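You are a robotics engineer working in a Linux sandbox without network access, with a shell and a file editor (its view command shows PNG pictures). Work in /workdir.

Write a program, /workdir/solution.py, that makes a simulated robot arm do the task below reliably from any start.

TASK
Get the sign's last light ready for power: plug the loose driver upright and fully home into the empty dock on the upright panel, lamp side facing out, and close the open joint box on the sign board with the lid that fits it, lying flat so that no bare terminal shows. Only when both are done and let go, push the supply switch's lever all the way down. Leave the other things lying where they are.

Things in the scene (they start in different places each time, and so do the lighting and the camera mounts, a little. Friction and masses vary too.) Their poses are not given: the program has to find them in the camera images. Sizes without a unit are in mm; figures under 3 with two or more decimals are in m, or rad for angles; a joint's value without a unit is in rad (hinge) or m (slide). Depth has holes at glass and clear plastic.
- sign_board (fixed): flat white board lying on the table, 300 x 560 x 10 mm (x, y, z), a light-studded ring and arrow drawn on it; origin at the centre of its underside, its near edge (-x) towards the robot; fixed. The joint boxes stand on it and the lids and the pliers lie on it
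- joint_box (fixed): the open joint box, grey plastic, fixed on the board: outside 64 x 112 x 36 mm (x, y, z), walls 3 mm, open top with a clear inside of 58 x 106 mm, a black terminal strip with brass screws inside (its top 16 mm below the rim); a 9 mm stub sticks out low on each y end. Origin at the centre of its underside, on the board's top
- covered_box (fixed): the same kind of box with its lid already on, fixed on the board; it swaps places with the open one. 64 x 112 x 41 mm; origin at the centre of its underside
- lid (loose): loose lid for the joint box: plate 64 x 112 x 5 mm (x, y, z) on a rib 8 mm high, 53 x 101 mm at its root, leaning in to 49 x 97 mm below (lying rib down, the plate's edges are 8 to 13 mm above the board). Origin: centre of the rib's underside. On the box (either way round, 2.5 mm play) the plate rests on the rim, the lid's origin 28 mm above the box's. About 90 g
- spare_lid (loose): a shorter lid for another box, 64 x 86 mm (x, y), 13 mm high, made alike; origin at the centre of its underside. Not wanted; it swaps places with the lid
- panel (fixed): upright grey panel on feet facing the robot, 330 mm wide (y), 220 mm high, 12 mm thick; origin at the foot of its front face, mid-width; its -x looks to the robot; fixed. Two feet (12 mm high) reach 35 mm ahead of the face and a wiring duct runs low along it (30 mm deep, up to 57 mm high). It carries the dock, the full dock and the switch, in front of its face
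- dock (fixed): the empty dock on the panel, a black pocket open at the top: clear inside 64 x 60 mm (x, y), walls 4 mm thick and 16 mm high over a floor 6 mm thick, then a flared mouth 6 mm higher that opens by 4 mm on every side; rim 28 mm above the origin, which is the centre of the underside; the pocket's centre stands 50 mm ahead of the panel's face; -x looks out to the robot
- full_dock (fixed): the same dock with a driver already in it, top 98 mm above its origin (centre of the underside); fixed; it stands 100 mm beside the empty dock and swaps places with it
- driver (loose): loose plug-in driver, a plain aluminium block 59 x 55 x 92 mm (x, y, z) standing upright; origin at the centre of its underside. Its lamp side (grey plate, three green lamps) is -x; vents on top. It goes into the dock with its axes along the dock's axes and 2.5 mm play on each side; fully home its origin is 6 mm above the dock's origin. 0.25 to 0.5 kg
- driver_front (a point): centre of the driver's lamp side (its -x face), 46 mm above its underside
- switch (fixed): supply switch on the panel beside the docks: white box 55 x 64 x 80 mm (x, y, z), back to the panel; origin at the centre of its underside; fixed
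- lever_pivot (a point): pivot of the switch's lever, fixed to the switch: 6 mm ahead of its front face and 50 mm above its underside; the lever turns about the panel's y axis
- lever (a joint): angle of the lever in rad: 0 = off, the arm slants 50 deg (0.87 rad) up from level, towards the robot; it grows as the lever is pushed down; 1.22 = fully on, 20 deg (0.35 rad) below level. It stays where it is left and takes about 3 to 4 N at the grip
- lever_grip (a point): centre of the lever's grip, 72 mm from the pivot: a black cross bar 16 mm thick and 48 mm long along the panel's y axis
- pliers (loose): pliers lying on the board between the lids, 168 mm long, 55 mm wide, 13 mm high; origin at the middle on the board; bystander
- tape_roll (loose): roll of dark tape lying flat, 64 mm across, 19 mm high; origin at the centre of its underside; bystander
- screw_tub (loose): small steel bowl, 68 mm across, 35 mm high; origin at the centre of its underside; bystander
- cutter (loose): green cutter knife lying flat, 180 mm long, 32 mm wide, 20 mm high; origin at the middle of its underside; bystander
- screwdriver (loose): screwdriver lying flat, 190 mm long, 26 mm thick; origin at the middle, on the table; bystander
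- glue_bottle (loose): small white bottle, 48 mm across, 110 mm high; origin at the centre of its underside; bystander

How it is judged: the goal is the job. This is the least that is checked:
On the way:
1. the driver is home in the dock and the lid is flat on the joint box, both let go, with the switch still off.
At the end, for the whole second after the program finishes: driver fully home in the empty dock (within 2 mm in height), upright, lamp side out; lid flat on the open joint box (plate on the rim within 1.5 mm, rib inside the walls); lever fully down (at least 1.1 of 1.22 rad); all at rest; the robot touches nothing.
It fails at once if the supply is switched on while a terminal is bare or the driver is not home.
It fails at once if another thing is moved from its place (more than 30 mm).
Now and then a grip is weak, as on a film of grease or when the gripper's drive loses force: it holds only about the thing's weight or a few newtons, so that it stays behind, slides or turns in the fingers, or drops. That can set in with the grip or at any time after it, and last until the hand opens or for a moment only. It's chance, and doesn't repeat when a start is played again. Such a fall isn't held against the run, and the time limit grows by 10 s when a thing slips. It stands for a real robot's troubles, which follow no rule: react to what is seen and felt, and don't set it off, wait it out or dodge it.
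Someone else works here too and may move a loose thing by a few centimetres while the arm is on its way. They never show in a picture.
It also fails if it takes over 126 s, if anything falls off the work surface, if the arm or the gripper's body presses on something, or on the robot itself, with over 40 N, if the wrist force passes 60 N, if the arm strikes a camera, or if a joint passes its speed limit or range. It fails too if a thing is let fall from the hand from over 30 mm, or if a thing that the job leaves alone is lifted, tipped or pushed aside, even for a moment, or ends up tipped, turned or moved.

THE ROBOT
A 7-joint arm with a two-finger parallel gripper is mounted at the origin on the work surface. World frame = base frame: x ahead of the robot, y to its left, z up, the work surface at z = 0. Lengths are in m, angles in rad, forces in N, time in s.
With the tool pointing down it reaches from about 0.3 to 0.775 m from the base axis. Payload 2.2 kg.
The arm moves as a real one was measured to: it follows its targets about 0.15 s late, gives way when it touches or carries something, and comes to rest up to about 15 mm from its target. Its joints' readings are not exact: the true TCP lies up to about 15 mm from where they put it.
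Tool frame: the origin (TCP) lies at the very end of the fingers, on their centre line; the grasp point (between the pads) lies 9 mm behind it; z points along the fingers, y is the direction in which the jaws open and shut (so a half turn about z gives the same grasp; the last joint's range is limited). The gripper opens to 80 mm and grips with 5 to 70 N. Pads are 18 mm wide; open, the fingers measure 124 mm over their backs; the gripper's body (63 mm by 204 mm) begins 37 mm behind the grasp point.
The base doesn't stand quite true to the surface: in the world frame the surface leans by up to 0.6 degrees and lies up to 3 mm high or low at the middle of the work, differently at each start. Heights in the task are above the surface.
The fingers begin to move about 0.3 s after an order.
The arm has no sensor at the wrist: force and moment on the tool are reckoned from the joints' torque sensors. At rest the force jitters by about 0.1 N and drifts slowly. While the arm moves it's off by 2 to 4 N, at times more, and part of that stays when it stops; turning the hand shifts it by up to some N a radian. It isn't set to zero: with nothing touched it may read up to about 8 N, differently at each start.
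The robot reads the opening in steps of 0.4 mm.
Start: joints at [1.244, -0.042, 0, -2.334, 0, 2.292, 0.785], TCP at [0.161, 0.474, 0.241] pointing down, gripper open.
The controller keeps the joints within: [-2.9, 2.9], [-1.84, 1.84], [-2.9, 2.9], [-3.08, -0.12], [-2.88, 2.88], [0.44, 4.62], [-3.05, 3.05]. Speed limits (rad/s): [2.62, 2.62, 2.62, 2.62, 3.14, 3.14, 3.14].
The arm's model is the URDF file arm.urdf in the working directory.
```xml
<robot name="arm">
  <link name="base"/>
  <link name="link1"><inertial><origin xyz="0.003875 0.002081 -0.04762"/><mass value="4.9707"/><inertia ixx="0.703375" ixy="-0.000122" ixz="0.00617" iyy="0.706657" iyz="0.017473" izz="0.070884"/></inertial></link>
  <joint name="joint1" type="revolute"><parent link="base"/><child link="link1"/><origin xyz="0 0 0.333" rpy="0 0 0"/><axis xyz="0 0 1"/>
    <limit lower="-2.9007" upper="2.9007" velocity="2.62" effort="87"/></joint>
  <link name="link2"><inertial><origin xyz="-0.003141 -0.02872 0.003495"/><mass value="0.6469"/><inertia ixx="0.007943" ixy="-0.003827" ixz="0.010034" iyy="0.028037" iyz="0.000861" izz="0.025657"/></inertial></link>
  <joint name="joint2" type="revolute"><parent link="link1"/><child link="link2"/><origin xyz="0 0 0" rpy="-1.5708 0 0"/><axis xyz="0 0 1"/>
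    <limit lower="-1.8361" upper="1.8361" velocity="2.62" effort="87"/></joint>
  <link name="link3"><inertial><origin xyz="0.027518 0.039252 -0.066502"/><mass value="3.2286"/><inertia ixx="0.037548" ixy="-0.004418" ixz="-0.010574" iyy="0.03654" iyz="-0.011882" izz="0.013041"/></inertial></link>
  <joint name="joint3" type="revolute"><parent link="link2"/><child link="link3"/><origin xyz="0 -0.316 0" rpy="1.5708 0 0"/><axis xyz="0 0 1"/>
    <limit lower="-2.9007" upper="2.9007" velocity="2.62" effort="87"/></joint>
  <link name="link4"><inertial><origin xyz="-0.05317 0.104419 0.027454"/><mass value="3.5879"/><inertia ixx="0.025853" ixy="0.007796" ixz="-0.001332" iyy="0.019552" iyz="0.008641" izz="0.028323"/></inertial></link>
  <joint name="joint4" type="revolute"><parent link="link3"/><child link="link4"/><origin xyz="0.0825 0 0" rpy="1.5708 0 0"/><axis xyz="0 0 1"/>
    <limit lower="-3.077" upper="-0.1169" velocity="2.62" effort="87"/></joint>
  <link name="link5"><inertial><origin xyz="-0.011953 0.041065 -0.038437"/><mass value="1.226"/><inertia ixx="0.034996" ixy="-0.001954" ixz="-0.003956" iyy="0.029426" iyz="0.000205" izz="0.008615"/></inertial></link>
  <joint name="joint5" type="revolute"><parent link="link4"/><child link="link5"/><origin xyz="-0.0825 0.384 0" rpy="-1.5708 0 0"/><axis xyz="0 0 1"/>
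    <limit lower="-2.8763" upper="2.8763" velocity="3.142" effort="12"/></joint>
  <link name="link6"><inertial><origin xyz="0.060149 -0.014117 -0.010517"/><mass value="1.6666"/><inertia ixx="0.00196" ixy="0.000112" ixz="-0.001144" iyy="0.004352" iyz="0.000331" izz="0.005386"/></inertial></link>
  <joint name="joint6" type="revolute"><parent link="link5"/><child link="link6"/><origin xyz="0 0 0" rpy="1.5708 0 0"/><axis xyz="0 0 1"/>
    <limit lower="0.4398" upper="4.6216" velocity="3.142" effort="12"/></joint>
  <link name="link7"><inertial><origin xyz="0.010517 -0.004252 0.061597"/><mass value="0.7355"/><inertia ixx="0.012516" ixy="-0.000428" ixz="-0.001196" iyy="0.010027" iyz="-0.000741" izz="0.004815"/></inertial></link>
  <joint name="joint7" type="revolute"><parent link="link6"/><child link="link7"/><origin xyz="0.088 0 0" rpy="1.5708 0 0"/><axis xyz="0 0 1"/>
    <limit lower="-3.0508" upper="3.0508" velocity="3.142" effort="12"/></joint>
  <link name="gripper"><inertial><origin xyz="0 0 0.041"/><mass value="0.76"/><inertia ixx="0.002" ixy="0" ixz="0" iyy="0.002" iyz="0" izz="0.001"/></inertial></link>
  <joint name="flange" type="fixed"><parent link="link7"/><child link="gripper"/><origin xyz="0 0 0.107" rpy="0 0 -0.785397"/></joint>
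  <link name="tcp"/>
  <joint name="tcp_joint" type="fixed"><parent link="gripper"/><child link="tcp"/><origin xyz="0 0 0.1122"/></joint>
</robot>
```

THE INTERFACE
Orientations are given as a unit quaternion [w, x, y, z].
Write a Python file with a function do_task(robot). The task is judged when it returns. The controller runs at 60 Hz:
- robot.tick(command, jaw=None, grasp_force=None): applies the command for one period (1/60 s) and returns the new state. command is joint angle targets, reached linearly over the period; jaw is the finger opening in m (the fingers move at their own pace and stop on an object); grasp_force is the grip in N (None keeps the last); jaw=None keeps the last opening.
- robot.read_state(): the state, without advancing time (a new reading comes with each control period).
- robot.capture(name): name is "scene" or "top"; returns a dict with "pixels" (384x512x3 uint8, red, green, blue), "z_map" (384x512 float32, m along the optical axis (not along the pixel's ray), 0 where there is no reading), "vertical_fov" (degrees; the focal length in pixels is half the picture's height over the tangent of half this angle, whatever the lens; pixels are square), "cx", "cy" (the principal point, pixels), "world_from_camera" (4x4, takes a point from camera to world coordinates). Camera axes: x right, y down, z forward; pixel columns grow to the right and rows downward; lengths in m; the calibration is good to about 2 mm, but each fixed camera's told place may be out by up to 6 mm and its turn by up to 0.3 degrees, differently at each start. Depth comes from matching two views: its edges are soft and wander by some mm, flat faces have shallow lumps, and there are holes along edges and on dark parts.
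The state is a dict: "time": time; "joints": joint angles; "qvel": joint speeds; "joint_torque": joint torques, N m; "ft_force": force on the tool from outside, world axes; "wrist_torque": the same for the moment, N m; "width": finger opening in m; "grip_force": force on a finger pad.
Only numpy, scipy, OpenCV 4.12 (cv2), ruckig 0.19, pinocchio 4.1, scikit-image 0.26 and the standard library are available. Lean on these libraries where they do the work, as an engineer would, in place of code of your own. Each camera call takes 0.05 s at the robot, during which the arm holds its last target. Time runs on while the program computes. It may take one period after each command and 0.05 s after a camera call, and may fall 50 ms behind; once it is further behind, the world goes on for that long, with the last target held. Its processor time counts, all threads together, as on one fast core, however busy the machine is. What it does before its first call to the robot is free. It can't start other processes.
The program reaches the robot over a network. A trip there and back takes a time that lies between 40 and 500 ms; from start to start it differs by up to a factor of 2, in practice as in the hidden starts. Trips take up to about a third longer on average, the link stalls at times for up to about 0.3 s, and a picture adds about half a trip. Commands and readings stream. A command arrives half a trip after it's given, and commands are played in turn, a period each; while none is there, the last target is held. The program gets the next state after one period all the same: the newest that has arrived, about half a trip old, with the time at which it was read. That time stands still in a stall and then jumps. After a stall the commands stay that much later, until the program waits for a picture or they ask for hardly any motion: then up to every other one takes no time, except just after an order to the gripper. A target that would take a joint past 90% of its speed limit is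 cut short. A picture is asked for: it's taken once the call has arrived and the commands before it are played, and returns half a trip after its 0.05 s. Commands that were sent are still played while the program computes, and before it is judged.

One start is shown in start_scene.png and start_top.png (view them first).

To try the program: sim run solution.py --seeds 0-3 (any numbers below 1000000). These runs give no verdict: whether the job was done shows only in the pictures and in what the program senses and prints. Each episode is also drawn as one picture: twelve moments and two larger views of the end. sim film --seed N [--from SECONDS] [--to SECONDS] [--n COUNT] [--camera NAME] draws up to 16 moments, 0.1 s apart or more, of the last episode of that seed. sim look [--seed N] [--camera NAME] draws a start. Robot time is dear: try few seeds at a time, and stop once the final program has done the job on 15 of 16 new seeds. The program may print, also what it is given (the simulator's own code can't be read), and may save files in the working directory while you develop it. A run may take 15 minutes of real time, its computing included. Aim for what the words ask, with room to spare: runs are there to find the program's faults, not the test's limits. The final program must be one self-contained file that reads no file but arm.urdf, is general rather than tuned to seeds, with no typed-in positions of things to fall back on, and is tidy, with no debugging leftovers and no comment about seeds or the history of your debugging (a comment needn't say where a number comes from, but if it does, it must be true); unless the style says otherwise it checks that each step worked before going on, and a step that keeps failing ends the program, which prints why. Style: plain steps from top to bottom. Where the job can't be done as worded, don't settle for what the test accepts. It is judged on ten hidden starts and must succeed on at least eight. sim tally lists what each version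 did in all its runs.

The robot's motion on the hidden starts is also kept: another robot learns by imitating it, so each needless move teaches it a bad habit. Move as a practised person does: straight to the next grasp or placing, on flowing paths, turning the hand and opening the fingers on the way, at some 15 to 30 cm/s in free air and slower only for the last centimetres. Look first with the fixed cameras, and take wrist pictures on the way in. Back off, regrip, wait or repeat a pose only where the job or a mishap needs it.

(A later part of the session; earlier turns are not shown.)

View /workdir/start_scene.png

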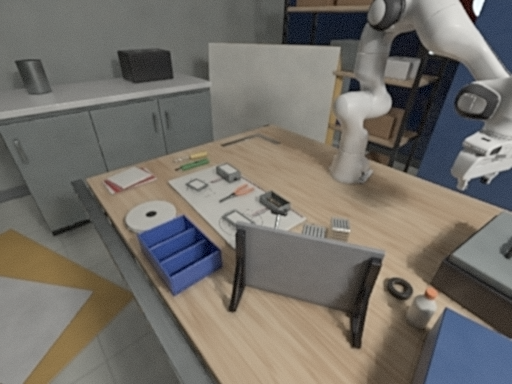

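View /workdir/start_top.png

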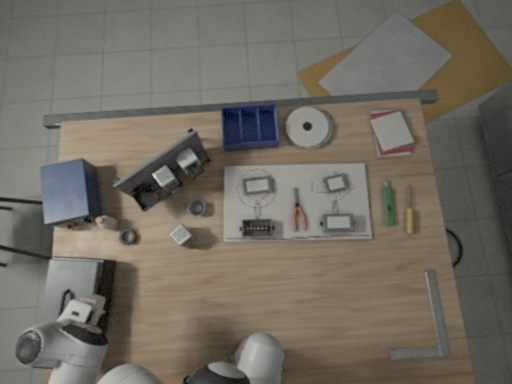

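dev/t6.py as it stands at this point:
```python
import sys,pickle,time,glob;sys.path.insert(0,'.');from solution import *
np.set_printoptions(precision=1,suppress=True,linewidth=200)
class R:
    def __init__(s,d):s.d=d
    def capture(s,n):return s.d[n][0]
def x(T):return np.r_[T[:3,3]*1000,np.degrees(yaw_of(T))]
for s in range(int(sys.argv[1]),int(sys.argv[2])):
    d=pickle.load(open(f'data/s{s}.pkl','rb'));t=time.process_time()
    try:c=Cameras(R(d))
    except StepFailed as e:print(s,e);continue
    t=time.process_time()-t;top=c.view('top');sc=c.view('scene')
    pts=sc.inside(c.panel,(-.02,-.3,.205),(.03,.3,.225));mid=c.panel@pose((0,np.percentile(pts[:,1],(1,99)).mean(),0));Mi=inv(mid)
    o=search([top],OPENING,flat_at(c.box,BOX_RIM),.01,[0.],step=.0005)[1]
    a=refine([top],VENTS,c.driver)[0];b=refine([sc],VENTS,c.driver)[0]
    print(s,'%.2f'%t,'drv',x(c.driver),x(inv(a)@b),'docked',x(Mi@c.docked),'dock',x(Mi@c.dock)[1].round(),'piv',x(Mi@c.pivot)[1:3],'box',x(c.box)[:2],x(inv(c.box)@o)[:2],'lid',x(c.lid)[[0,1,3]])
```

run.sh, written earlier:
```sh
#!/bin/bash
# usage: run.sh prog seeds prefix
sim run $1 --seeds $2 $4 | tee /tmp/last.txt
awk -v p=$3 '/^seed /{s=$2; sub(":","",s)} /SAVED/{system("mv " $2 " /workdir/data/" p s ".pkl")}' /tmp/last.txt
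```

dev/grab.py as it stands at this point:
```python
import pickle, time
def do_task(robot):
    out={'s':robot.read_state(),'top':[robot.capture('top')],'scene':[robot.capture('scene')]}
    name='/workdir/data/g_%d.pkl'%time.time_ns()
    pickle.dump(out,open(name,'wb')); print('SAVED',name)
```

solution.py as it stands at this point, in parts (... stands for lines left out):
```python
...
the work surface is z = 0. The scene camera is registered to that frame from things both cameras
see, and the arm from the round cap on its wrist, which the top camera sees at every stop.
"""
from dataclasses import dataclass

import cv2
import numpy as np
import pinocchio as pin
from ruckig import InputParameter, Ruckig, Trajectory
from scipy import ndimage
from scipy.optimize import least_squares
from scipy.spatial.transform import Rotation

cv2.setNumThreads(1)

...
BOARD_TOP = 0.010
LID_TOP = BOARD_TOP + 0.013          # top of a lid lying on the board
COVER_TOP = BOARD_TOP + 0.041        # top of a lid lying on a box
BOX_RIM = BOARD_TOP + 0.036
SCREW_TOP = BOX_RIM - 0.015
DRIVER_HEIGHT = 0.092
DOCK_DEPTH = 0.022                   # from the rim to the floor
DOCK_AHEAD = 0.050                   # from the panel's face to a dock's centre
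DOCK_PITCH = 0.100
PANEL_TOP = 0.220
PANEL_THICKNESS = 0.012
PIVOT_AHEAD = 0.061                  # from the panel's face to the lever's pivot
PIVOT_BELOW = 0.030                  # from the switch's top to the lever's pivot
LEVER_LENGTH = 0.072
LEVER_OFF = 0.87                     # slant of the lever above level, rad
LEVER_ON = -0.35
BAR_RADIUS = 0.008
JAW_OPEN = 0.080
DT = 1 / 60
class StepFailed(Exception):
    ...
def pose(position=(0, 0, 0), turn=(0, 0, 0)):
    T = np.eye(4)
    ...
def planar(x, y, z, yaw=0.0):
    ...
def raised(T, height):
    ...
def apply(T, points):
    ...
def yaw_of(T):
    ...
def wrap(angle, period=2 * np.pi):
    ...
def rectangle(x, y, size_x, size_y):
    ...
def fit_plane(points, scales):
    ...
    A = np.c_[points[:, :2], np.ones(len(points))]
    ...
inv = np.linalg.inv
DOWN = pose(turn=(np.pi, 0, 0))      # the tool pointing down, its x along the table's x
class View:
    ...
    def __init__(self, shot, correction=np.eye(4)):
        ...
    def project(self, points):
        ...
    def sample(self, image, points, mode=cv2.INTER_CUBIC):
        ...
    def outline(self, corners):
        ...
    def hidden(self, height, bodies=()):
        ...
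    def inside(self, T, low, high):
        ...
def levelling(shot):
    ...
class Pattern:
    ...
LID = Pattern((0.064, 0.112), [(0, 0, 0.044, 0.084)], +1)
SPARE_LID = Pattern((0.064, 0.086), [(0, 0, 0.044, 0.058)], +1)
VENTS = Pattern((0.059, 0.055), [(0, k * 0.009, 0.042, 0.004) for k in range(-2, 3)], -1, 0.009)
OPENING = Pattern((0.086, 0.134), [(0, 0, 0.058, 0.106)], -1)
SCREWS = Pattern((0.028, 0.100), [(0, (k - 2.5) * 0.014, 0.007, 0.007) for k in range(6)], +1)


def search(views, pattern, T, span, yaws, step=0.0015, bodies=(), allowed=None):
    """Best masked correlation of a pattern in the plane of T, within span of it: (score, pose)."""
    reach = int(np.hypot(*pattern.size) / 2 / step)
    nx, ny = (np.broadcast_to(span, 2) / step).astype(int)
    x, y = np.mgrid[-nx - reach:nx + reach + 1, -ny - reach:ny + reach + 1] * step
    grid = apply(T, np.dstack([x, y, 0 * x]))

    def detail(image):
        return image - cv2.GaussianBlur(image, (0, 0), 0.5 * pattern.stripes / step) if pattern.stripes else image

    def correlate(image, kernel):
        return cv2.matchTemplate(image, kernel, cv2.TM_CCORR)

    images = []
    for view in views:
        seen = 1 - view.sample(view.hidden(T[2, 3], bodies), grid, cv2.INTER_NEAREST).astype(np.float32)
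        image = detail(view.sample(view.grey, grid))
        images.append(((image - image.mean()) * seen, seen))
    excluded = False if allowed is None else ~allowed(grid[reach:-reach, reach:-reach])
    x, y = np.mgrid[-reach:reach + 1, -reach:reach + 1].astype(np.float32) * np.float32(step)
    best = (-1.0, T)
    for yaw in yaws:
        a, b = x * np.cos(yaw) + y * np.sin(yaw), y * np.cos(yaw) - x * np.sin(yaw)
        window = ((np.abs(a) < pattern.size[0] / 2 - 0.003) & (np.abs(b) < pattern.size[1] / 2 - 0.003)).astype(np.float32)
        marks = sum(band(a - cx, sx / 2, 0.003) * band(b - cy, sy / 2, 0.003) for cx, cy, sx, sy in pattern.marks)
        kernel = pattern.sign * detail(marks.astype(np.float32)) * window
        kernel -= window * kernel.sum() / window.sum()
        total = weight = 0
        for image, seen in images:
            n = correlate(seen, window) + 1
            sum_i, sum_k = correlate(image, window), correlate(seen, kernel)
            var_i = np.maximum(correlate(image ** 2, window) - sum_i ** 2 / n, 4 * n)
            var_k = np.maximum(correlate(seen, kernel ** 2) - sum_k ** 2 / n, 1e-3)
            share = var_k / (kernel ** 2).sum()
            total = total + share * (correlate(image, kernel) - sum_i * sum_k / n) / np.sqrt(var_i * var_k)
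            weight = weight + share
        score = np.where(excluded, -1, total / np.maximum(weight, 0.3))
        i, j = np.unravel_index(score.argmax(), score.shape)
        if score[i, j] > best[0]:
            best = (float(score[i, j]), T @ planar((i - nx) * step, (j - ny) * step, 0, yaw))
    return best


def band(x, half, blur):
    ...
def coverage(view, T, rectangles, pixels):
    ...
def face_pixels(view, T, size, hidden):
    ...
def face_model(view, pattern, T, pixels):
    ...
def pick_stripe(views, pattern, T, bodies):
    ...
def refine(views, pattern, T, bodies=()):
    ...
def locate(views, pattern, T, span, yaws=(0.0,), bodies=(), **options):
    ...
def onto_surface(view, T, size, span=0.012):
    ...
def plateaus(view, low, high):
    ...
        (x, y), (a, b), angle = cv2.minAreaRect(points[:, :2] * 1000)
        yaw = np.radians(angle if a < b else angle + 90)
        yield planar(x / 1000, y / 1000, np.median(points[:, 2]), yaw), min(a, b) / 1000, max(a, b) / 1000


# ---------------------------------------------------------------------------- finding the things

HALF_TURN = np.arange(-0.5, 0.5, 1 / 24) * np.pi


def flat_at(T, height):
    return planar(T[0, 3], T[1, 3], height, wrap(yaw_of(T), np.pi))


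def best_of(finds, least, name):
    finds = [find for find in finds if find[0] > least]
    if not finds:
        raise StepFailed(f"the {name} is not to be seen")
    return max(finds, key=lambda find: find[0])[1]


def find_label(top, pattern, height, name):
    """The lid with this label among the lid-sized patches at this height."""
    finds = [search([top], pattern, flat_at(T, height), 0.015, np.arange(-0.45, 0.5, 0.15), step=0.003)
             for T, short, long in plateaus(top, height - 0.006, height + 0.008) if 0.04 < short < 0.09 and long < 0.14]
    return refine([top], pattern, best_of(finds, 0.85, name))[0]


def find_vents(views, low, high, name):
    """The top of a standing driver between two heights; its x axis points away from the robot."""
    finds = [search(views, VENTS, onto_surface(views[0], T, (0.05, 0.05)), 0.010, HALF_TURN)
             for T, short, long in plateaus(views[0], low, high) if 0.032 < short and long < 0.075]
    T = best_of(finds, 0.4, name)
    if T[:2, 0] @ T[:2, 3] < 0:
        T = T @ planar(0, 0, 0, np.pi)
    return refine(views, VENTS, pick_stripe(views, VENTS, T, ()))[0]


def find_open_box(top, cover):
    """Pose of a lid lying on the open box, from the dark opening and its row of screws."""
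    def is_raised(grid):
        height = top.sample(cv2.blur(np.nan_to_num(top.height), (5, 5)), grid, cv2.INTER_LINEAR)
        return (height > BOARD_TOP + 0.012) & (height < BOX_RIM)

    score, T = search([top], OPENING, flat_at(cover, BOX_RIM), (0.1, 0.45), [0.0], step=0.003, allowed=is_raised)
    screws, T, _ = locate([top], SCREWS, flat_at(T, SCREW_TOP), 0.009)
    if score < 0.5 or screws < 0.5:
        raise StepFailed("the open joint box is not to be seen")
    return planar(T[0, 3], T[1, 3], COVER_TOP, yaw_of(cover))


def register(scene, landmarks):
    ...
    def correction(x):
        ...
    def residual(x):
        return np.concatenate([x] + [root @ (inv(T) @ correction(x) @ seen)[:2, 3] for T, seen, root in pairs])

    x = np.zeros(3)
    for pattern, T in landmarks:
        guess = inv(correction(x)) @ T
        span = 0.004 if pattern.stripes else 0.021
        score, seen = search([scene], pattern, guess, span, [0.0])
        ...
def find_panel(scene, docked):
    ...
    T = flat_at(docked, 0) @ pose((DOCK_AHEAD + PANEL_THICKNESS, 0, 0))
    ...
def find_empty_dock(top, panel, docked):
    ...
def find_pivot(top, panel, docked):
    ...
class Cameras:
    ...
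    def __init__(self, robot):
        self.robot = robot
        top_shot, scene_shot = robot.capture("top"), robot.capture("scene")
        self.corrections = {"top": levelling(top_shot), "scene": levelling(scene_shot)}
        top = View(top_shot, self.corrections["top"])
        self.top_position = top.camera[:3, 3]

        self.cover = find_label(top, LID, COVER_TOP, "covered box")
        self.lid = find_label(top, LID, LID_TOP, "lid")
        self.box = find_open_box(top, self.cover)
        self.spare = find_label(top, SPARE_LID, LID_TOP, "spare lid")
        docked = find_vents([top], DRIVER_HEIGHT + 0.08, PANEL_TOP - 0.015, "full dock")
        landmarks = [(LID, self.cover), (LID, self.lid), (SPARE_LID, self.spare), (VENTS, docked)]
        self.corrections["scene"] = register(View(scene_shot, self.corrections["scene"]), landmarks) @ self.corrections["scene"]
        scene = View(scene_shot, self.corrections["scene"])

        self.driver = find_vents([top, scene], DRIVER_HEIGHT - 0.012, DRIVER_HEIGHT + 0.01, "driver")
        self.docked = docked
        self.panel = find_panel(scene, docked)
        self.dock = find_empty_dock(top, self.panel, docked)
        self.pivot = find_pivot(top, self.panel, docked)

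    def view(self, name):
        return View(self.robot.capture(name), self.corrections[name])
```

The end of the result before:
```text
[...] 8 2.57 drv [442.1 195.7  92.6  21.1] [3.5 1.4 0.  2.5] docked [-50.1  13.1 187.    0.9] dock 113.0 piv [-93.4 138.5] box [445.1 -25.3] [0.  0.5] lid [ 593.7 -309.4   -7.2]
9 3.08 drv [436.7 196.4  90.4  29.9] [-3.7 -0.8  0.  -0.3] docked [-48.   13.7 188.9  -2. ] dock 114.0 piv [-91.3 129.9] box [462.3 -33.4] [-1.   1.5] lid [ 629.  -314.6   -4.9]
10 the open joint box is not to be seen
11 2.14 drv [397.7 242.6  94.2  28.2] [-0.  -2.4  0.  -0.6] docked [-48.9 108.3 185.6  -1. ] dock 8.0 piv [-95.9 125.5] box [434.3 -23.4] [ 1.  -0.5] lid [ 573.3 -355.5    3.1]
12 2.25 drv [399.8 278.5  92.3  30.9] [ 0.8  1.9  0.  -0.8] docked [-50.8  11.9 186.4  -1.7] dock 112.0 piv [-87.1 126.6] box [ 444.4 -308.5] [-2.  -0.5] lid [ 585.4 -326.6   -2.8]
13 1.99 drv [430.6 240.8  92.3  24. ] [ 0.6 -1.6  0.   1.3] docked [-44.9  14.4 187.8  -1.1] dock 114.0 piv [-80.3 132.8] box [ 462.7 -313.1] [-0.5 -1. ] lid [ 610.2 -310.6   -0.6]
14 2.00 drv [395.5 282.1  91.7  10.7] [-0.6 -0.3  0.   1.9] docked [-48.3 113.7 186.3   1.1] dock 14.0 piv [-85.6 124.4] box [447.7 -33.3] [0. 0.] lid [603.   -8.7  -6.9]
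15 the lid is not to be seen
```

```bash
cd /workdir; export OMP_NUM_THREADS=1 OPENBLAS_NUM_THREADS=1; python -m cProfile -s tottime dev/t6.py 0 2 | head -32; cat > dev/t7.py <<'E'
import sys,pickle;sys.path.insert(0,'.');import solution as S;from solution import *
o=S.search
def se(*a,**k):
    r=o(*a,**k);print('  search',a[1].size,round(r[0],2),r[1][:3,3].round(3));return r
S.search=se
class R:
    def __init__(s,d):s.d=d
    def capture(s,n):return s.d[n][0]
for s in sys.argv[1:]:
    d=pickle.load(open(f'data/s{s}.pkl','rb'))
    v=View(d['top'][0],levelling(d['top'][0]));print([(T[:3,3].round(3),round(a,3),round(b,3)) for T,a,b in plateaus(v,.017,.031)])
    try:Cameras(R(d))
    except StepFailed as e:print(e)
E
python dev/t7.py 10 15 13
```

```text
0 3.30 drv [425.1 225.2  90.8  35.7] [-1.2  1.6  0.   1.3] docked [-50.8  12.9 185.6  -0.4] dock 113.0 piv [-86.5 131.9] box [ 447.3 -325.6] [ 0.  -0.5] lid [ 589.8 -331.7    9.4]
1 3.41 drv [414.8 224.2  91.9  19.3] [1.1 2.  0.  0. ] docked [-51.   12.4 186.3  -2.3] dock 112.0 piv [-94.1 132.3] box [ 451.5 -318.3] [-1.  -0.5] lid [589.6 -20.4  -9.9]
         742447 function calls (724526 primitive calls) in 8.063 seconds

   Ordered by: internal time

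   ncalls  tottime  percall  cumtime  percall filename:lineno(function)
     2028    5.696    0.003    5.696    0.003 {matchTemplate}
       14    0.205    0.015    0.205    0.015 {transform}
       14    0.166    0.012    0.166    0.012 {merge}
    94/90    0.162    0.002    0.169    0.002 {built-in method _imp.create_dynamic}
       32    0.152    0.005    6.130    0.192 solution.py:162(search)
      512    0.085    0.000    0.085    0.000 {built-in method marshal.loads}
     1672    0.070    0.000    0.070    0.000 solution.py:205(band)
     1684    0.068    0.000    0.068    0.000 solution.py:63(apply)
       14    0.060    0.004    0.457    0.033 solution.py:98(__init__)
      704    0.048    0.000    0.137    0.000 solution.py:209(coverage)
       24    0.034    0.001    0.271    0.011 solution.py:248(refine)
      854    0.032    0.000    0.092    0.000 solution.py:111(project)
     3768    0.030    0.000    0.030    0.000 {method 'reduce' of 'numpy.ufunc' objects}
     1008    0.030    0.000    0.030    0.000 {method 'read' of '_io.BufferedReader' objects}
      241    0.027    0.000    0.028    0.000 {built-in method builtins.eval}
       58    0.027    0.000    0.027    0.000 {method 'nonzero' of 'numpy.ndarray' objects}
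    94/74    0.027    0.000    0.110    0.001 {built-in method _imp.exec_dynamic}
     3323    0.024    0.000    0.024    0.000 {method 'astype' of 'numpy.ndarray' objects}
       53    0.023    0.000    0.062    0.001 solution.py:295(plateaus)
     1347    0.022    0.000    0.043    0.000 _linalg.py:557(inv)
      704    0.019    0.000    0.026    0.000 numeric.py:1219(roll)
       68    0.019    0.000    0.032    0.000 solution.py:124(hidden)
  713/675    0.018    0.000    0.052    0.000 {built-in method builtins.__build_class__}
      512    0.016    0.000    0.103    0.000 <frozen importlib._bootstrap_external>:779(_compile_bytecode)
     2017    0.016    0.000    0.031    0.000 solution.py:48(pose)
[(array([ 0.766, -0.253,  0.028]), 0.021, 0.041), (array([ 0.621, -0.041,  0.019]), 0.039, 0.051), (array([ 0.611, -0.332,  0.022]), 0.076, 0.109), (array([ 0.605, -0.077,  0.018]), 0.016, 0.025), (array([0.557, 0.196, 0.024]), 0.017, 0.029), (array([ 0.474, -0.388,  0.027]), 0.017, 0.019), (array([ 0.457, -0.315,  0.023]), 0.016, 0.025), (array([ 0.436, -0.379,  0.022]), 0.031, 0.053), (array([ 0.422, -0.31 ,  0.023]), 0.016, 0.032)]
  search (0.064, 0.112) 0.96 [ 0.462 -0.041  0.051]
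  search (0.064, 0.112) 0.98 [ 0.612 -0.329  0.023]
  search (0.086, 0.134) 0.79 [0.404 0.17  0.046]
  search (0.028, 0.1) -0.06 [0.412 0.169 0.031]
the open joint box is not to be seen
[(array([ 0.768, -0.245,  0.026]), 0.028, 0.036), (array([ 0.609, -0.018,  0.022]), 0.058, 0.071), (array([ 0.631, -0.325,  0.019]), 0.023, 0.033), (array([ 0.607, -0.381,  0.021]), 0.065, 0.07), (array([ 0.472, -0.012,  0.023]), 0.051, 0.101), (array([ 0.428, -0.611,  0.023]), 0.021, 0.071)]
  search (0.064, 0.112) 0.96 [ 0.442 -0.311  0.051]
  search (0.064, 0.112) 0.55 [ 0.606 -0.012  0.023]
  search (0.064, 0.112) 0.51 [ 0.606 -0.366  0.023]
  search (0.064, 0.112) 0.23 [ 0.46  -0.021  0.023]
the lid is not to be seen
[(array([ 0.612, -0.332,  0.022]), 0.063, 0.064), (array([ 0.61 , -0.013,  0.02 ]), 0.051, 0.079), (array([ 0.609, -0.276,  0.02 ]), 0.036, 0.045), (array([ 0.463, -0.277,  0.024]), 0.028, 0.05), (array([ 0.464, -0.343,  0.023]), 0.017, 0.022), (array([ 0.446, -0.372,  0.024]), 0.023, 0.038), (array([ 0.44 , -0.612,  0.021]), 0.015, 0.016)]
  search (0.064, 0.112) 0.98 [ 0.457 -0.015  0.051]
  search (0.064, 0.112) 0.86 [ 0.61  -0.317  0.023]
  search (0.064, 0.112) 0.6 [0.612 0.002 0.023]
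  search (0.086, 0.134) 0.69 [ 0.46  -0.323  0.046]
  search (0.028, 0.1) 0.76 [ 0.463 -0.315  0.031]
  search (0.064, 0.086) 0.76 [ 0.609 -0.323  0.023]
  search (0.064, 0.086) 0.96 [ 0.611 -0.01   0.023]
  search (0.059, 0.055) 0.56 [0.636 0.274 0.188]
  search (0.064, 0.112) 0.98 [ 0.453 -0.01   0.051]
  search (0.064, 0.112) 0.96 [ 0.604 -0.306  0.023]
  search (0.064, 0.086) 0.25 [ 0.602 -0.009  0.023]
  search (0.059, 0.055) 0.78 [0.631 0.276 0.188]
  search (0.059, 0.055) 0.31 [0.581 0.354 0.093]
  search (0.059, 0.055) 0.62 [0.433 0.242 0.092]
```

```bash
cd /workdir; cat > dev/ed1.py <<'E'
import re
s=open('solution.py').read()
a=s.index('def search(');b=s.index('def band(')
s=s[:a]+'''def search(views, pattern, T, span, yaws=(0.0,), step=0.0015, bodies=(), heights=None):
    """Best masked correlation of a pattern in the plane of T, within span of it: (score, pose).

    With heights (low, high), only places that the first view shows at such a height are tried.
    """
    reach = int(np.hypot(*pattern.size) / 2 / step) - 1
    nx, ny = (np.broadcast_to(span, 2) / step).astype(int)
    x, y = np.mgrid[-nx - reach:nx + reach + 1, -ny - reach:ny + reach + 1] * step
    grid = apply(T, np.dstack([x, y, 0 * x]))
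    centres = grid[reach:-reach, reach:-reach]
    tried = np.ones(centres.shape[:2], bool)
    if heights:
        outside = ((views[0].height < heights[0]) | (views[0].height > heights[1])).astype(np.float32)
        tried = views[0].sample(cv2.blur(outside, (11, 11)), centres, cv2.INTER_LINEAR) < 0.3
        if not tried.any():
            return 0.0, T

    def detail(image):
        if not pattern.stripes:
            return image
        return image - ndimage.gaussian_filter(image, 0.5 * pattern.stripes / step, truncate=3, axes=(-2, -1))

    def patches(image):
        return sliding_window_view(image, (2 * reach + 1,) * 2)[tried].reshape(tried.sum(), -1)

    x, y = (np.mgrid[-reach:reach + 1, -reach:reach + 1] * step).astype(np.float32)
    turn = np.array(yaws, np.float32)[:, None, None]
    a, b = x * np.cos(turn) + y * np.sin(turn), y * np.cos(turn) - x * np.sin(turn)
    window = (np.abs(a) < pattern.size[0] / 2 - 0.003) & (np.abs(b) < pattern.size[1] / 2 - 0.003)
    window = window.reshape(len(yaws), -1).T.astype(np.float32)
    marks = sum(band(a - cx, sx / 2, 0.003) * band(b - cy, sy / 2, 0.003) for cx, cy, sx, sy in pattern.marks)
    kernel = pattern.sign * detail(marks).reshape(len(yaws), -1).T * window
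    kernel -= window * kernel.sum(0) / window.sum(0)

    total = weight = 0
    for view in views:
        seen = 1 - view.sample(view.hidden(T[2, 3], bodies), grid, cv2.INTER_NEAREST).astype(np.float32)
        image = detail(view.sample(view.grey, grid))
        n, sum_k, sum_kk = np.hsplit(patches(seen) @ np.hstack([window, kernel, kernel ** 2]), 3)
        image = patches((image - image.mean()) * seen)
        sum_i, sum_ik = np.hsplit(image @ np.hstack([window, kernel]), 2)
        n = np.maximum(n, 1)
        var_i = np.maximum(np.square(image, out=image) @ window - sum_i ** 2 / n, 4 * n)
        var_k = np.maximum(sum_kk - sum_k ** 2 / n, 1e-3)
        share = var_k / (kernel ** 2).sum(0)
        total = total + share * (sum_ik - sum_i * sum_k / n) / np.sqrt(var_i * var_k)
        weight = weight + share
    score = total / np.maximum(weight, 0.3)
    place, turn = np.unravel_index(score.argmax(), score.shape)
    return float(score.max()), pose(centres[tried][place] - T[:3, 3]) @ T @ planar(0, 0, 0, yaws[turn])


'''+s[b:]
s=s.replace("from ruckig","from numpy.lib.stride_tricks import sliding_window_view\nfrom ruckig")
a=s.index('def find_label(');b=s.index('def find_vents(')
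s=s[:a]+'''def find_label(top, pattern, around, span, heights, name, yaws=HALF_TURN):
    """A lid, by its label, in the level plane of a pose and within span of it."""
    find = search([top], pattern, around, span, yaws, step=0.004, heights=heights)
    return refine([top], pattern, best_of([find], 0.8, name))[0]


'''+s[b:]
a=s.index('    def is_raised(');b=s.index('    screws, T, _')
s=s[:a]+'''    score, T = search([top], OPENING, flat_at(cover, BOX_RIM), (0.1, 0.45), step=0.004, heights=(BOARD_TOP + 0.005, COVER_TOP))
'''+s[b:]
a=s.index('        self.cover = find');b=s.index('        docked = find_vents')
s=s[:a]+'''        board = find_board(top)
        self.cover = find_label(top, LID, flat_at(board, COVER_TOP), BOARD_SPAN, ON_BOX, "covered box")
        self.lid = find_label(top, LID, flat_at(board, LID_TOP), BOARD_SPAN, ON_BOARD, "lid")
        self.spare = find_label(top, SPARE_LID, flat_at(board, LID_TOP), BOARD_SPAN, ON_BOARD, "spare lid")
        self.box = find_open_box(top, board, self.cover)
'''+s[b:]
s=s.replace("def find_open_box(top, cover)","def find_open_box(top, board, cover)").replace("flat_at(cover, BOX_RIM), (0.1, 0.45), step","planar(*board[:2, 3], BOX_RIM, yaw_of(cover)), BOARD_SPAN, step")
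s=s.replace('''def find_label(''','''def find_board(top):
    """Rough pose of the sign board: the largest patch within reach that stands just above the table."""
    patches = [(short * long, T) for T, short, long in plateaus(top, BOARD_TOP / 2, COVER_TOP + 0.01) if short > 0.2]
    return best_of(patches, 0.1, "sign board")


def find_label(''',1)
s=s.replace("HALF_TURN = ","BOARD_SPAN = (0.15, 0.28)\nON_BOARD = (LID_TOP - 0.007, LID_TOP + 0.008)\nON_BOX = (COVER_TOP - 0.010, COVER_TOP + 0.010)\nHALF_TURN = ")
s=s.replace("search([scene], pattern, guess, span, [0.0])","search([scene], pattern, guess, span, step=span / 7)")
open('solution.py','w').write(s)
E
python dev/ed1.py; export OMP_NUM_THREADS=1 OPENBLAS_NUM_THREADS=1; python dev/t6.py 0 16; python -m cProfile -s tottime dev/t6.py 0 4 | head -24;  python - <<'E'
import sys,pickle;sys.path.insert(0,'.');from solution import *
for s in range(16):
    d=pickle.load(open(f'data/s{s}.pkl','rb'));v=View(d['top'][0],levelling(d['top'][0]));print([(T[:3,3].round(3),round(a,3),round(b,3)) for T,a,b in plateaus(v,.005,.06) if a>.1])
E
```

```text
0 2.99 drv [425.1 225.2  90.8  35.7] [-1.1  1.6  0.   1.3] docked [-50.9  12.9 185.6  -0.4] dock 113.0 piv [-86.5 132. ] box [ 447.3 -325.6] [ 0.  -0.5] lid [ 589.8 -331.7    9.4]
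1 0.31 drv [414.8 224.2  91.9  19.3] [1.1 2.  0.  0. ] docked [-51.   12.4 186.3  -2.3] dock 112.0 piv [-94.1 132.3] box [ 451.5 -318.2] [-1. -1.] lid [589.6 -20.4 -10. ]
2 0.28 drv [440.  244.2  93.1  14.5] [-0.   2.2  0.   1.3] docked [-50.3  12.6 185.9   1.9] dock 113.0 piv [-86.8 138.4] box [ 439.9 -328.3] [-0.5 -0.5] lid [ 601.3 -346.    13.5]
3 0.24 drv [426.  274.8  93.1  30.1] [-0.5 -0.2  0.  -0.7] docked [-49.3  11.7 189.    1.8] dock 112.0 piv [-92.  134.7] box [ 444.7 -346.5] [-0.5  1. ] lid [597.7 -33.8  -6.9]
4 0.32 drv [395.9 237.   91.6   6.1] [-0.7  0.9  0.   1. ] docked [-50.2  13.5 188.2  -0.2] dock 113.0 piv [-89.4 132.4] box [ 449.7 -326.3] [ 0.  -0.5] lid [ 606.9 -315.    13.2]
5 0.27 drv [401.9 221.6  91.9  20.6] [-0.4 -0.2  0.   2.5] docked [-46.2  15.3 187.1  -0.7] dock 115.0 piv [-83.2 131.8] box [449.8 -22.5] [1.  0.5] lid [611.1 -18.4  -4.1]
6 0.20 drv [393.7 280.7  93.   36.2] [ 2.  -2.6  0.   1.7] docked [-47.5 116.  186.4   0.2] dock 16.0 piv [-88.3 129.3] box [455.9 -35.6] [-1.  0.] lid [ 612.5 -327.3  -16.3]
7 0.25 drv [413.2 280.1  90.6  28.9] [-1.7  0.8  0.   0.7] docked [-50.5  12.8 187.6  -1.3] dock 113.0 piv [-89.1 127.5] box [ 449.7 -320.2] [-0. -1.] lid [ 598.8 -329.    15.5]
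8 0.28 drv [442.1 195.8  92.6  21.1] [3.5 1.4 0.  2.4] docked [-50.1  13.1 187.    0.9] dock 113.0 piv [-93.4 138.5] box [444.8 -25.5] [-0.   0.5] lid [ 593.7 -309.4   -7.2]
9 0.32 drv [436.7 196.4  90.4  29.9] [-3.7 -0.8  0.  -0.2] docked [-48.   13.6 188.9  -2.1] dock 114.0 piv [-91.3 129.9] box [462.3 -33.5] [-1.   1.5] lid [ 629.  -314.6   -4.9]
10 0.31 drv [404.2 199.5  90.2  17.2] [-4.5  0.   0.   0. ] docked [-49.9  11.4 187.3  -1.3] dock 111.0 piv [-88.1 133. ] box [ 448.4 -328.7] [ 0.  -1.5] lid [ 610.3 -329.   -14.3]
11 0.35 drv [397.7 242.6  94.2  28.2] [ 0.  -2.4  0.  -0.6] docked [-48.9 108.4 185.6  -1. ] dock 8.0 piv [-95.8 125.5] box [434.3 -23.4] [ 1.  -0.5] lid [ 573.3 -355.5    3.2]
12 0.31 drv [399.8 278.5  92.3  30.9] [ 0.8  1.9  0.  -0.8] docked [-50.8  11.9 186.4  -1.7] dock 112.0 piv [-87.  126.6] box [ 444.4 -308.6] [-2.  -0.5] lid [ 585.4 -326.6   -2.8]
13 0.28 drv [430.6 240.8  92.3  24. ] [ 0.6 -1.6  0.   1.3] docked [-44.9  14.4 187.8  -1.1] dock 114.0 piv [-80.3 132.8] box [ 462.7 -313.1] [-0.5 -1. ] lid [ 610.2 -310.6   -0.6]
14 0.32 drv [395.5 282.1  91.7  10.7] [-0.6 -0.3  0.   1.9] docked [-48.4 113.7 186.3   1.1] dock 14.0 piv [-85.6 124.4] box [447.7 -33.2] [0. 0.] lid [603.   -8.7  -6.9]
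15 0.32 drv [434.8 199.8  92.   13.9] [1.9 1.7 0.  0.7] docked [-50.9  14.1 187.3   0.5] dock 114.0 piv [-91.9 130.7] box [458.5 -20. ] [-1. -0.] lid [ 608.1 -351.7   -6.9]
0 0.36 drv [425.1 225.2  90.8  35.7] [-1.1  1.6  0.   1.3] docked [-50.9  12.9 185.6  -0.4] dock 113.0 piv [-86.5 132. ] box [ 447.3 -325.6] [ 0.  -0.5] lid [ 589.8 -331.7    9.4]
1 0.37 drv [414.8 224.2  91.9  19.3] [1.1 2.  0.  0. ] docked [-51.   12.4 186.3  -2.3] dock 112.0 piv [-94.1 132.3] box [ 451.5 -318.2] [-1. -1.] lid [589.6 -20.4 -10. ]
2 0.39 drv [440.  244.2  93.1  14.5] [-0.   2.2  0.   1.3] docked [-50.3  12.6 185.9   1.9] dock 113.0 piv [-86.8 138.4] box [ 439.9 -328.3] [-0.5 -0.5] lid [ 601.3 -346.    13.5]
3 0.37 drv [426.  274.8  93.1  30.1] [-0.5 -0.2  0.  -0.7] docked [-49.3  11.7 189.    1.8] dock 112.0 piv [-92.  134.7] box [ 444.7 -346.5] [-0.5  1. ] lid [597.7 -33.8  -6.9]
         871478 function calls (853468 primitive calls) in 18.056 seconds

   Ordered by: internal time

   ncalls  tottime  percall  cumtime  percall filename:lineno(function)
      120   13.048    0.109   13.073    0.109 solution.py:185(patches)
       52    2.312    0.044   15.785    0.304 solution.py:163(search)
    94/90    0.220    0.002    0.230    0.003 {built-in method _imp.create_dynamic}
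     3344    0.111    0.000    0.111    0.000 solution.py:64(apply)
      512    0.093    0.000    0.093    0.000 {built-in method marshal.loads}
     1408    0.092    0.000    0.256    0.000 solution.py:219(coverage)
     1008    0.081    0.000    0.081    0.000 {method 'read' of '_io.BufferedReader' objects}
     1696    0.072    0.000    0.197    0.000 solution.py:112(project)
       48    0.063    0.001    0.503    0.010 solution.py:258(refine)
      116    0.056    0.000    0.056    0.000 {method 'nonzero' of 'numpy.ndarray' objects}
       28    0.051    0.002    0.135    0.005 solution.py:99(__init__)
    94/77    0.045    0.000    0.124    0.002 {built-in method _imp.exec_dynamic}
     2647    0.042    0.000    0.082    0.000 _linalg.py:557(inv)
      272    0.039    0.000    0.039    0.000 solution.py:215(band)
     5602    0.038    0.000    0.038    0.000 {method 'astype' of 'numpy.ndarray' objects}
[(array([ 0.553, -0.19 ,  0.01 ]), 0.314, 0.563)]
[(array([ 0.542, -0.166,  0.011]), 0.309, 0.579)]
[(array([ 0.544, -0.189,  0.011]), 0.303, 0.564)]
[(array([ 0.534, -0.196,  0.011]), 0.316, 0.561)]
[(array([ 0.552, -0.186,  0.011]), 0.318, 0.564)]
[(array([ 0.552, -0.177,  0.011]), 0.308, 0.569)]
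[(array([ 0.543, -0.189,  0.011]), 0.307, 0.564)]
[(array([ 0.546, -0.176,  0.011]), 0.304, 0.565)]
[(array([ 0.544, -0.178,  0.01 ]), 0.312, 0.568)]
[(array([ 0.559, -0.186,  0.01 ]), 0.302, 0.562)]
[(array([ 0.557, -0.192,  0.011]), 0.311, 0.562)]
[(array([ 0.531, -0.186,  0.011]), 0.311, 0.562)]
[(array([ 0.541, -0.17 ,  0.011]), 0.303, 0.56)]
[(array([ 0.559, -0.173,  0.01 ]), 0.309, 0.566)]
[(array([ 0.55 , -0.181,  0.011]), 0.303, 0.566)]
[(array([ 0.545, -0.171,  0.01 ]), 0.308, 0.558)]
```

```bash
cd /workdir; python - <<'E'
s=open('solution.py').read()
s=s.replace("step=span / 7)","step=0.001 if pattern.stripes else 0.003)")
s=s.replace('''        top_shot, scene_shot = robot.capture("top"), robot.capture("scene")
''','''        top_shot = robot.capture("top")
        started = robot.read_state()["time"]
        scene_shot = robot.capture("scene")
        self.delay = np.clip(robot.read_state()["time"] - started, 0.2, 0.8)     # a little over a round trip
''')
s+='''

# ---------------------------------------------------------------------------- the arm

MODEL = pin.buildModelFromUrdf("arm.urdf")
DATA = MODEL.createData()
TCP = MODEL.getFrameId("tcp")
FLANGE = MODEL.getFrameId("gripper")

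# The arm behaves as springs and dampers, at the joints and at the flange, against dry friction.
JOINT_SPRING = np.diag([40.0, 30, 50, 25, 35, 25, 10])
JOINT_DAMPER = np.diag([5.1, 6.6, 4.5, 5.6, 3.0, 1.9, 1.0])
FLANGE_SPRING = np.repeat([680.0, 10], 3)
FLANGE_DAMPER = np.repeat([38.0, 1.6], 3)
FRICTION = np.array([0.83, 1.0, 0.65, 0.78, 0.6, 0.85, 0.39])
FRICTION_MIDDLE = np.array([-0.02, -1.08, -0.05, 0.68, 0, -0.01, 0.07])

CAP = pose((0, 0, -0.291), (0, -0.22, 0))       # the dark cap on the wrist, from the TCP with joint 7 at pi/4
CAP_RADIUS = 0.0326
FAST, NEAR, SLOW = 0.28, 0.14, 0.04             # m/s


def forward(q):
    pin.framesForwardKinematics(MODEL, DATA, q)
    return DATA.oMf[TCP].homogeneous


def jacobian(q, frame):
    return pin.computeFrameJacobian(MODEL, DATA, q, frame, pin.LOCAL_WORLD_ALIGNED)


def stiffness(q):
    J = jacobian(q, FLANGE)
    return JOINT_SPRING + J.T * FLANGE_SPRING @ J


def find_cap(top, T):
    """Centre of the wrist cap near pose T: roughly from depth, then from its dark outline."""
    points = top.inside(T, (-0.055, -0.055, -0.03), (0.055, 0.055, 0.03))
    if len(points) < 150:
        return None
    points = points[points[:, 2] < np.percentile(points[:, 2], 20) + 0.008]
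    T = T @ pose((*points[:, :2].mean(0), np.median(points[:, 2])))
    angles = np.linspace(0, 2 * np.pi, 48, endpoint=False)
    spokes = np.c_[np.cos(angles), np.sin(angles), 0 * angles]
    radii = CAP_RADIUS + np.arange(-0.01, 0.01, 0.00025)
    for _ in range(3):
        points = top.inside(T, (-0.017, -0.017, -0.02), (0.017, 0.017, 0.02))
        if len(points) < 20:
            return None
        T = T @ pose((0, 0, np.median(points[:, 2])))
        rise = ndimage.gaussian_filter1d(top.sample(top.grey, apply(T, spokes[:, None] * radii[:, None])), 4, order=1)
        edge, weight = radii[rise.argmax(1)], np.sqrt(rise.max(1).clip(0) / rise.max())
        x, y, radius = least_squares(lambda c: weight * (spokes[:, :2] @ c[:2] + c[2] - edge), [0, 0, CAP_RADIUS],
                                     loss="cauchy", f_scale=0.0005).x
        T = T @ pose((x, y, 0))
    return T[:3, 3] if abs(radius - CAP_RADIUS) < 0.002 else None


def timing(distance, speed):
    """Share of a jerk-limited move done at each tick, and the number of ticks it takes to brake."""
    move = InputParameter(1)
    move.current_position, move.target_position = [0.0], [distance]
    move.max_velocity, move.max_acceleration, move.max_jerk = [speed], [0.8], [4.0]
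    trajectory = Trajectory(1)
    Ruckig(1).calculate(move, trajectory)
    done = np.array([trajectory.at_time(t)[0][0] for t in np.arange(DT, trajectory.duration + DT, DT)]) / distance
    pace = np.diff(done, prepend=0)
    return done, len(done) - np.flatnonzero(pace > 0.99 * pace.max())[-1]


def to_vector(T):
    return np.r_[T[:3, 3], Rotation.from_matrix((T @ DOWN)[:3, :3]).as_euler("ZYX")]


def to_pose(vector):
    return pose(vector[:3], (0, 0, vector[3])) @ pose(turn=(0, vector[4], 0)) @ pose(turn=(vector[5], 0, 0)) @ DOWN


class Slipped(Exception):
    """The thing is no longer in the hand."""


class Arm:
    """Moves the tool in the table frame, and calibrates itself against the top camera."""

    def __init__(self, robot, cameras):
        self.robot, self.cameras = robot, cameras
        self.state = robot.read_state()
        self.q = self.state["joints"].copy()         # where the joints' readings should be
        self.speed = np.zeros(7)
        self.sliding = -FRICTION_MIDDLE / FRICTION   # which way each joint last moved, -1 to 1
        self.trim = np.zeros(7)                      # torque that the model misses
        self.load = self.wanted_load = 0.0           # N of weight on the tool
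        self.jaw, self.grip = JAW_OPEN, 20.0
        self.holding = None                          # width of the thing in the hand
        self.sightings = []
        self.errors = np.zeros(12)
        self.base, self.offsets = self.calibration(self.errors)

    def calibration(self, errors):
        """Base pose and joint offsets for camera shift, camera turn and joint errors in standard deviations."""
        camera = self.cameras.top_position
        base = pose(camera + errors[:3] * 0.004, errors[3:6] * 0.0025) @ pose(-camera) @ self.cameras.corrections["top"]
        return base, np.r_[errors[6:] * 0.005, 0]

    def tool_at(self, q):
        return self.base @ forward(q + self.offsets)

    def tool(self):
        """Where the tool is, by the newest reading."""
        return self.tool_at(self.state["joints"])

    def bodies(self):
        """Corners of the hand's body and of each finger, to leave them out of pictures."""
        T, half = self.tool(), self.state["width"] / 2
        body = [(x, y, z) for x in (-0.032, 0.032) for y in (-0.102, 0.102) for z in (-0.046, -0.11)]
        fingers = [[(x, side * (half + y), z) for x in (-0.01, 0.01) for y, z in ((0, 0), (0.01, 0), (0, -0.046), (0.024, -0.046))]
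                   for side in (-1, 1)]
        return [apply(T, np.array(corners)) for corners in (body, *fingers)]

    def tick(self, q):
        """Command the target that makes the arm's springs hold the joints at q."""
        step = q - self.q
        speed = step / DT
        self.sliding += (np.sign(step) - self.sliding) * np.minimum(np.abs(step) / 0.0005, 0.3)
        self.load += np.clip(self.wanted_load - self.load, -0.25, 0.25)
        J = jacobian(q, FLANGE)
        inertia = pin.rnea(MODEL, DATA, q, speed, (speed - self.speed) / DT) - pin.computeGeneralizedGravity(MODEL, DATA, q)
        torque = (FRICTION_MIDDLE + FRICTION * self.sliding + self.trim + inertia + J[2] * self.load
                  + JOINT_DAMPER @ speed + J.T @ (FLANGE_DAMPER * (J @ speed)))
        self.q, self.speed = q, speed
        self.state = self.robot.tick(q + np.linalg.solve(stiffness(q), torque), jaw=self.jaw, grasp_force=self.grip)

    def reach(self, T):
        """Joint readings that put the tool at T, close to the present ones; joint 3 stays as it is."""
        goal, q, free = inv(self.base) @ T, self.q + self.offsets, [0, 1, 3, 4, 5, 6]
        for _ in range(3):
            now = forward(q)
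            error = np.r_[goal[:3, 3] - now[:3, 3], pin.log3(goal[:3, :3] @ now[:3, :3].T)]
            q[free] += np.linalg.solve(jacobian(q, TCP)[:, free], error)
        if np.any(np.abs(q - self.offsets - self.q) > 0.035) or np.any(q < MODEL.lowerPositionLimit + 0.05) \\
                or np.any(q > MODEL.upperPositionLimit - 0.05):
            raise StepFailed("the way leads out of the arm's reach")
        return q - self.offsets

    def move(self, *legs):
        """Flow through (pose, speed) legs: each leg sets off as the one before it brakes."""
        start = last = to_vector(self.tool_at(self.q))
        heading = self.q[0] - self.q[6] + np.pi / 4      # the tool's yaw, counting whole turns
        start[3] = heading + wrap(start[3] - heading)
        pieces, end, braking = [], 0, 0
        for T, speed in legs:
            goal = to_vector(T)
            bearing = np.arctan2(goal[1], goal[0]) + np.pi / 4
            goal[3] = bearing + wrap(goal[3] - bearing)
            change, last = goal - last, goal
            done, brakes = timing(max(np.linalg.norm(change[:3]), 0.2 * np.linalg.norm(change[3:]), 1e-4), speed)
            begin = end - min(braking, len(done) // 2)
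            pieces.append((begin + 1 + np.arange(len(done)), done, change))
            end, braking = begin + len(done), brakes
        clock, pace = 0.0, 1.0
        while clock < end and pace > 0:
            if pace < 1 or self.has_slipped():
                pace -= 0.04
            clock += max(pace, 0)
            vector = start + sum(np.interp(clock, ticks, done, left=0) * change for ticks, done, change in pieces)
            self.tick(self.reach(to_pose(vector)))
        if self.has_slipped():
            raise Slipped

    def has_slipped(self):
        return self.holding is not None and self.state["width"] < self.holding - 0.008

    def wait(self, seconds):
        for _ in range(round(seconds / DT)):
            self.tick(self.q)

    def wait_until(self, condition, limit):
        """Hold still until the condition has held for a few fresh readings; False if it never does."""
        count = 0
        for _ in range(round(limit / DT)):
            before = self.state
            self.tick(self.q)
            if self.state["time"] > before["time"]:
                count = count + 1 if condition(before, self.state) else 0
            if count >= 4:
                return True
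        return False

    def settle(self):
        """Wait until the readings show the end of the last move."""
        self.wait(0.8 * self.cameras.delay)
        self.wait_until(lambda _, now: np.abs(now["qvel"]).max() < 0.02, 1.5)

    def accept_place(self):
        """Take the place where the arm has come to rest in free air as the start of the next move."""
        self.trim += stiffness(self.q) @ (self.q - self.state["joints"])
        self.q = self.state["joints"].copy()

    def look(self):
        """Take both pictures where the arm stands, and refit the calibration: (top, scene)."""
        self.wait(0.05)
        top, scene = self.cameras.views()
        self.state = self.robot.read_state()
        self.accept_place()
        q = np.r_[self.q[:6], np.pi / 4]
        cap = find_cap(top, self.tool_at(q) @ CAP)
        if cap is not None:
            self.sightings.append((q, cap))

        def residual(errors):
            base, offsets = self.calibration(errors)
            misses = [((base @ forward(q + offsets) @ CAP)[:3, 3] - cap) / (0.0006, 0.0006, 0.0014) for q, cap in self.sightings]
            return np.concatenate([errors] + misses)

        self.errors = least_squares(residual, self.errors, method="lm").x
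        self.base, self.offsets = self.calibration(self.errors)
        if self.has_slipped():
            raise Slipped
        return top, scene

    def close_hand(self, width, force):
        """Close on a thing of this width; False if the fingers stop elsewhere."""
        self.jaw, self.grip = 0.0, force
        self.wait_until(lambda before, now: now["width"] < JAW_OPEN - 0.003 and abs(now["width"] - before["width"]) < 1e-4
                        and (now["grip_force"] > 0.5 or now["width"] < 0.003), 3.0)
        if abs(self.state["width"] - width) < 0.003:
            self.holding = width
        return self.holding is not None

    def open_hand(self):
        width, self.holding = self.state["width"], None
        self.jaw, self.wanted_load = JAW_OPEN, 0.0
        if not self.wait_until(lambda _, now: now["width"] > min(width + 0.003, JAW_OPEN - 0.002), 3.0):
            raise StepFailed("the hand does not open")
        self.trim[:] = 0


# ---------------------------------------------------------------------------- the job

@dataclass
class Part:
    """A loose thing and how it is held; its poses are those of its top face."""
    name: str
    pattern: Pattern
    grasp: np.ndarray                # the tool's pose from the top face
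    width: float                     # between the pads
    force: float
    weight: float
    hover: float                     # height of the fingertips over the top face for the last look


DRIVER = Part("driver", VENTS, pose((0, 0, -0.027)) @ DOWN, 0.055, 60, 3.7, 0.045)
BOX_LID = Part("lid", LID, planar(0, 0, -0.0075, np.pi / 2) @ DOWN, 0.064, 40, 0.9, 0.07)


def pick(arm, part, T, way=()):
    """Go over the part, look again, and grip it. Returns the part's pose in the hand."""
    arm.move(*way, (raised(T @ part.grasp, part.hover - part.grasp[2, 3]), FAST))
    views = arm.look()
    score, seen = search(views, part.pattern, T, 0.012, (-0.1, 0, 0.1), bodies=arm.bodies())
    print(part.name, 'again', score, (inv(T) @ seen)[:3, 3] * 1000)
    grasp = T @ part.grasp
    arm.move((raised(grasp, 0.008 - part.grasp[2, 3]), NEAR), (grasp, 0.07))
    if not arm.close_hand(part.width, part.force):
        raise StepFailed("missed")
    arm.wanted_load = part.weight
    held = inv(arm.tool()) @ T
    print('held', held[:3, 3] * 1000, arm.state['width'])
    centred = inv(part.grasp)
    centred[[0, 2], 3] = held[[0, 2], 3]
    return centred


def place(arm, part, held, goal, depth, clearance):
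    here = arm.tool_at(arm.q)
    over = raised(goal @ inv(held), depth + clearance)
    arm.move((raised(here, over[2, 3] - here[2, 3]), FAST), (over, FAST))
    arm.look()
    seat = goal @ inv(held)
    arm.move((raised(seat, depth + 0.004), NEAR), (raised(seat, -0.005), SLOW))
    arm.settle()
    print('placed', (inv(goal) @ arm.tool() @ held)[:3, 3] * 1000)
    arm.open_hand()


def do_task(robot):
    cameras = Cameras(robot)
    arm = Arm(robot, cameras)
    held = pick(arm, DRIVER, cameras.driver)
    place(arm, DRIVER, held, cameras.dock, DOCK_DEPTH, 0.025)
    here = arm.tool_at(arm.q)
    clear = PANEL_TOP + 0.015
    past = cameras.pivot @ pose((-0.12, -0.11, 0))
    way = [(raised(here, clear - here[2, 3]), FAST), (planar(*past[:2, 3], clear, yaw_of(cameras.lid @ BOX_LID.grasp)) @ DOWN, FAST)]
    held = pick(arm, BOX_LID, cameras.lid, way)
    place(arm, BOX_LID, held, cameras.box, 0.008, 0.022)

    def over_bar(slant):
        return cameras.pivot @ pose((0.002 - LEVER_LENGTH * np.cos(slant), 0, LEVER_LENGTH * np.sin(slant) + BAR_RADIUS)) @ DOWN

    hover = raised(over_bar(LEVER_OFF), 0.03)
    arm.move((raised(arm.tool_at(arm.q), 0.05), FAST), (hover @ pose((-0.05, 0.03, 0)), FAST), (hover, FAST))
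    arm.jaw = 0.0
    arm.look()
    arm.wait(1.0)
    arm.wanted_load = -3
    arm.move(*[(over_bar(a), 0.07) for a in np.linspace(LEVER_OFF, LEVER_ON, 5)], (raised(over_bar(LEVER_ON), -0.01), SLOW))
    arm.settle()
    print('lever', (inv(over_bar(LEVER_ON)) @ arm.tool())[:3, 3] * 1000)
    arm.wanted_load = 0
    arm.move((over_bar(LEVER_ON) @ pose((-0.03, 0, -0.05)), NEAR))
'''
s=s.replace('''    def view(self, name):
        return View(self.robot.capture(name), self.corrections[name])
''','''    def views(self):
        shots = {name: self.robot.capture(name) for name in ("scene", "top")}
        return [View(shots[name], self.corrections[name]) for name in ("top", "scene")]
''')
open('solution.py','w').write(s)
E
cat > dev/rec.py <<'E'
import sys,pickle,time,traceback,numpy as np
sys.path.insert(0,'/workdir')
import solution as S
np.set_printoptions(precision=1,suppress=True,linewidth=200)
class Rec:
    def __init__(s,r):s.r=r;s.log=[];s.shots=[];s.arm=None;s.looks=[]
    def read_state(s):return s.r.read_state()
    def tick(s,c,jaw=None,grasp_force=None):
        st=s.r.tick(c,jaw=jaw,grasp_force=grasp_force);a=s.arm
        s.log.append((c.copy(),st,a.q.copy(),jaw,a.load));return st
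    def capture(s,n):
        c=s.r.capture(n);s.shots.append((n,c,s.r.read_state(),len(s.log)));return c
def do_task(robot):
    r=Rec(robot);i0=S.Arm.__init__;l0=S.Arm.look
    def init(a,*x):r.arm=a;i0(a,*x)
    def look(a,*x,**k):
        q=a.q.copy();T=a.tool_at(q);n=len(a.sightings);b=a.base,a.offsets
        try:return l0(a,*x,**k)
        finally:
            T1=b[0]@S.forward(a.q+b[1]);T2=a.tool();r.looks.append((len(r.shots),a.base.copy(),a.offsets.copy(),a.q.copy()))
            print('   look t=%.1f'%a.state['time'],'track',(T1-T)[:3,3]*1000,'cal',(T2-T1)[:3,3]*1000,'' if len(a.sightings)>n else 'NO CAP')
    S.Arm.__init__=init;S.Arm.look=look
    try:getattr(S,'job',S.do_task)(r) if 0 else S.do_task(r)
    except Exception:traceback.print_exc(file=sys.stdout)
    r.capture('top');r.capture('scene')
    name='/workdir/data/g_%d.pkl'%time.time_ns()
    pickle.dump(dict(log=r.log,shots=r.shots,looks=r.looks),open(name,'wb')); print('SAVED',name)
E
dev/run.sh dev/rec.py 0-1 r
```

```text
seed 0: ran (35.69 s, 0.37 s of it while the program computed)
  peaks (forces smoothed over 0.04 s; joint_speed as a share of its limit): {'wrist_N': 29.78, 'joint_speed': 0.47}
  printed:
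       look t=4.3 track [ 0.9  0.1 -0.6] cal [6.9 0.7 0.2] 
    driver again 0.7365126013755798 [-1.5  1.5  0. ]
    held [ -0.4   0.2 -26.8] 0.054537
       look t=9.5 track [ 0.4  1.3 -1.1] cal [ 0.3 -0.7 -0.6] 
    placed [-1.3 -2.3  2.8]
       look t=16.9 track [-0.3 -0.9 -1.5] cal [-0.2  1.2 -0.1] 
    lid again 0.9616953134536743 [0. 0. 0.]
    held [ 0.2 -0.2 -6.5] 0.063441
       look t=21.7 track [-1.2  0.5  2.2] cal [ 0.8 -0.3  0.1] 
    placed [ 2.1 -1.7  6.4]
       look t=28.4 track [ 0.6  0.6 -1.2] cal [ 0.1 -0.2  0. ] 
    lever [-6.3 -0.3 -1.9]
    SAVED /workdir/data/g_1799217764533942625.pkl
seed 1: ran (18.74 s, 0.38 s of it while the program computed)
  peaks (forces smoothed over 0.04 s; joint_speed as a share of its limit): {'wrist_N': 21.23, 'joint_speed': 0.45}
  printed:
       look t=3.6 track [ 0.9 -0.2 -0.6] cal [-3.3  5.9 -0.3] 
    driver again 0.6294217705726624 [1.5 1.5 0. ]
    held [ -0.4   0.  -26.9] 0.054537
       look t=8.3 track [ 0.3  1.4 -1. ] cal [ 0.1 -0.6 -0.5] 
    placed [-3.2 -2.7  2.7]
       look t=14.1 track [ 0.7 -0.6 -0.8] cal [-1.7  1.6 -0.8] 
    lid again 0.9608007669448853 [1.5 1.5 0. ]
    Traceback (most recent call last):
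      File "/workdir/dev/rec.py", line 23, in do_task
        try:getattr(S,'job',S.do_task)(r) if 0 else S.do_task(r)
                                                    ~~~~~~~~~^^^
      File "/workdir/solution.py", line 755, in do_task
        held = pick(arm, BOX_LID, cameras.lid, way)
      File "/workdir/solution.py", line 725, in pick
        raise StepFailed("missed")
    solution.StepFailed: missed
    SAVED /workdir/data/g_1799217730373450187.pkl
seed 0 drawn, picture: /workdir/pics/film_20_0.png
seed 1 drawn, picture: /workdir/pics/film_20_1.png
2 run
```

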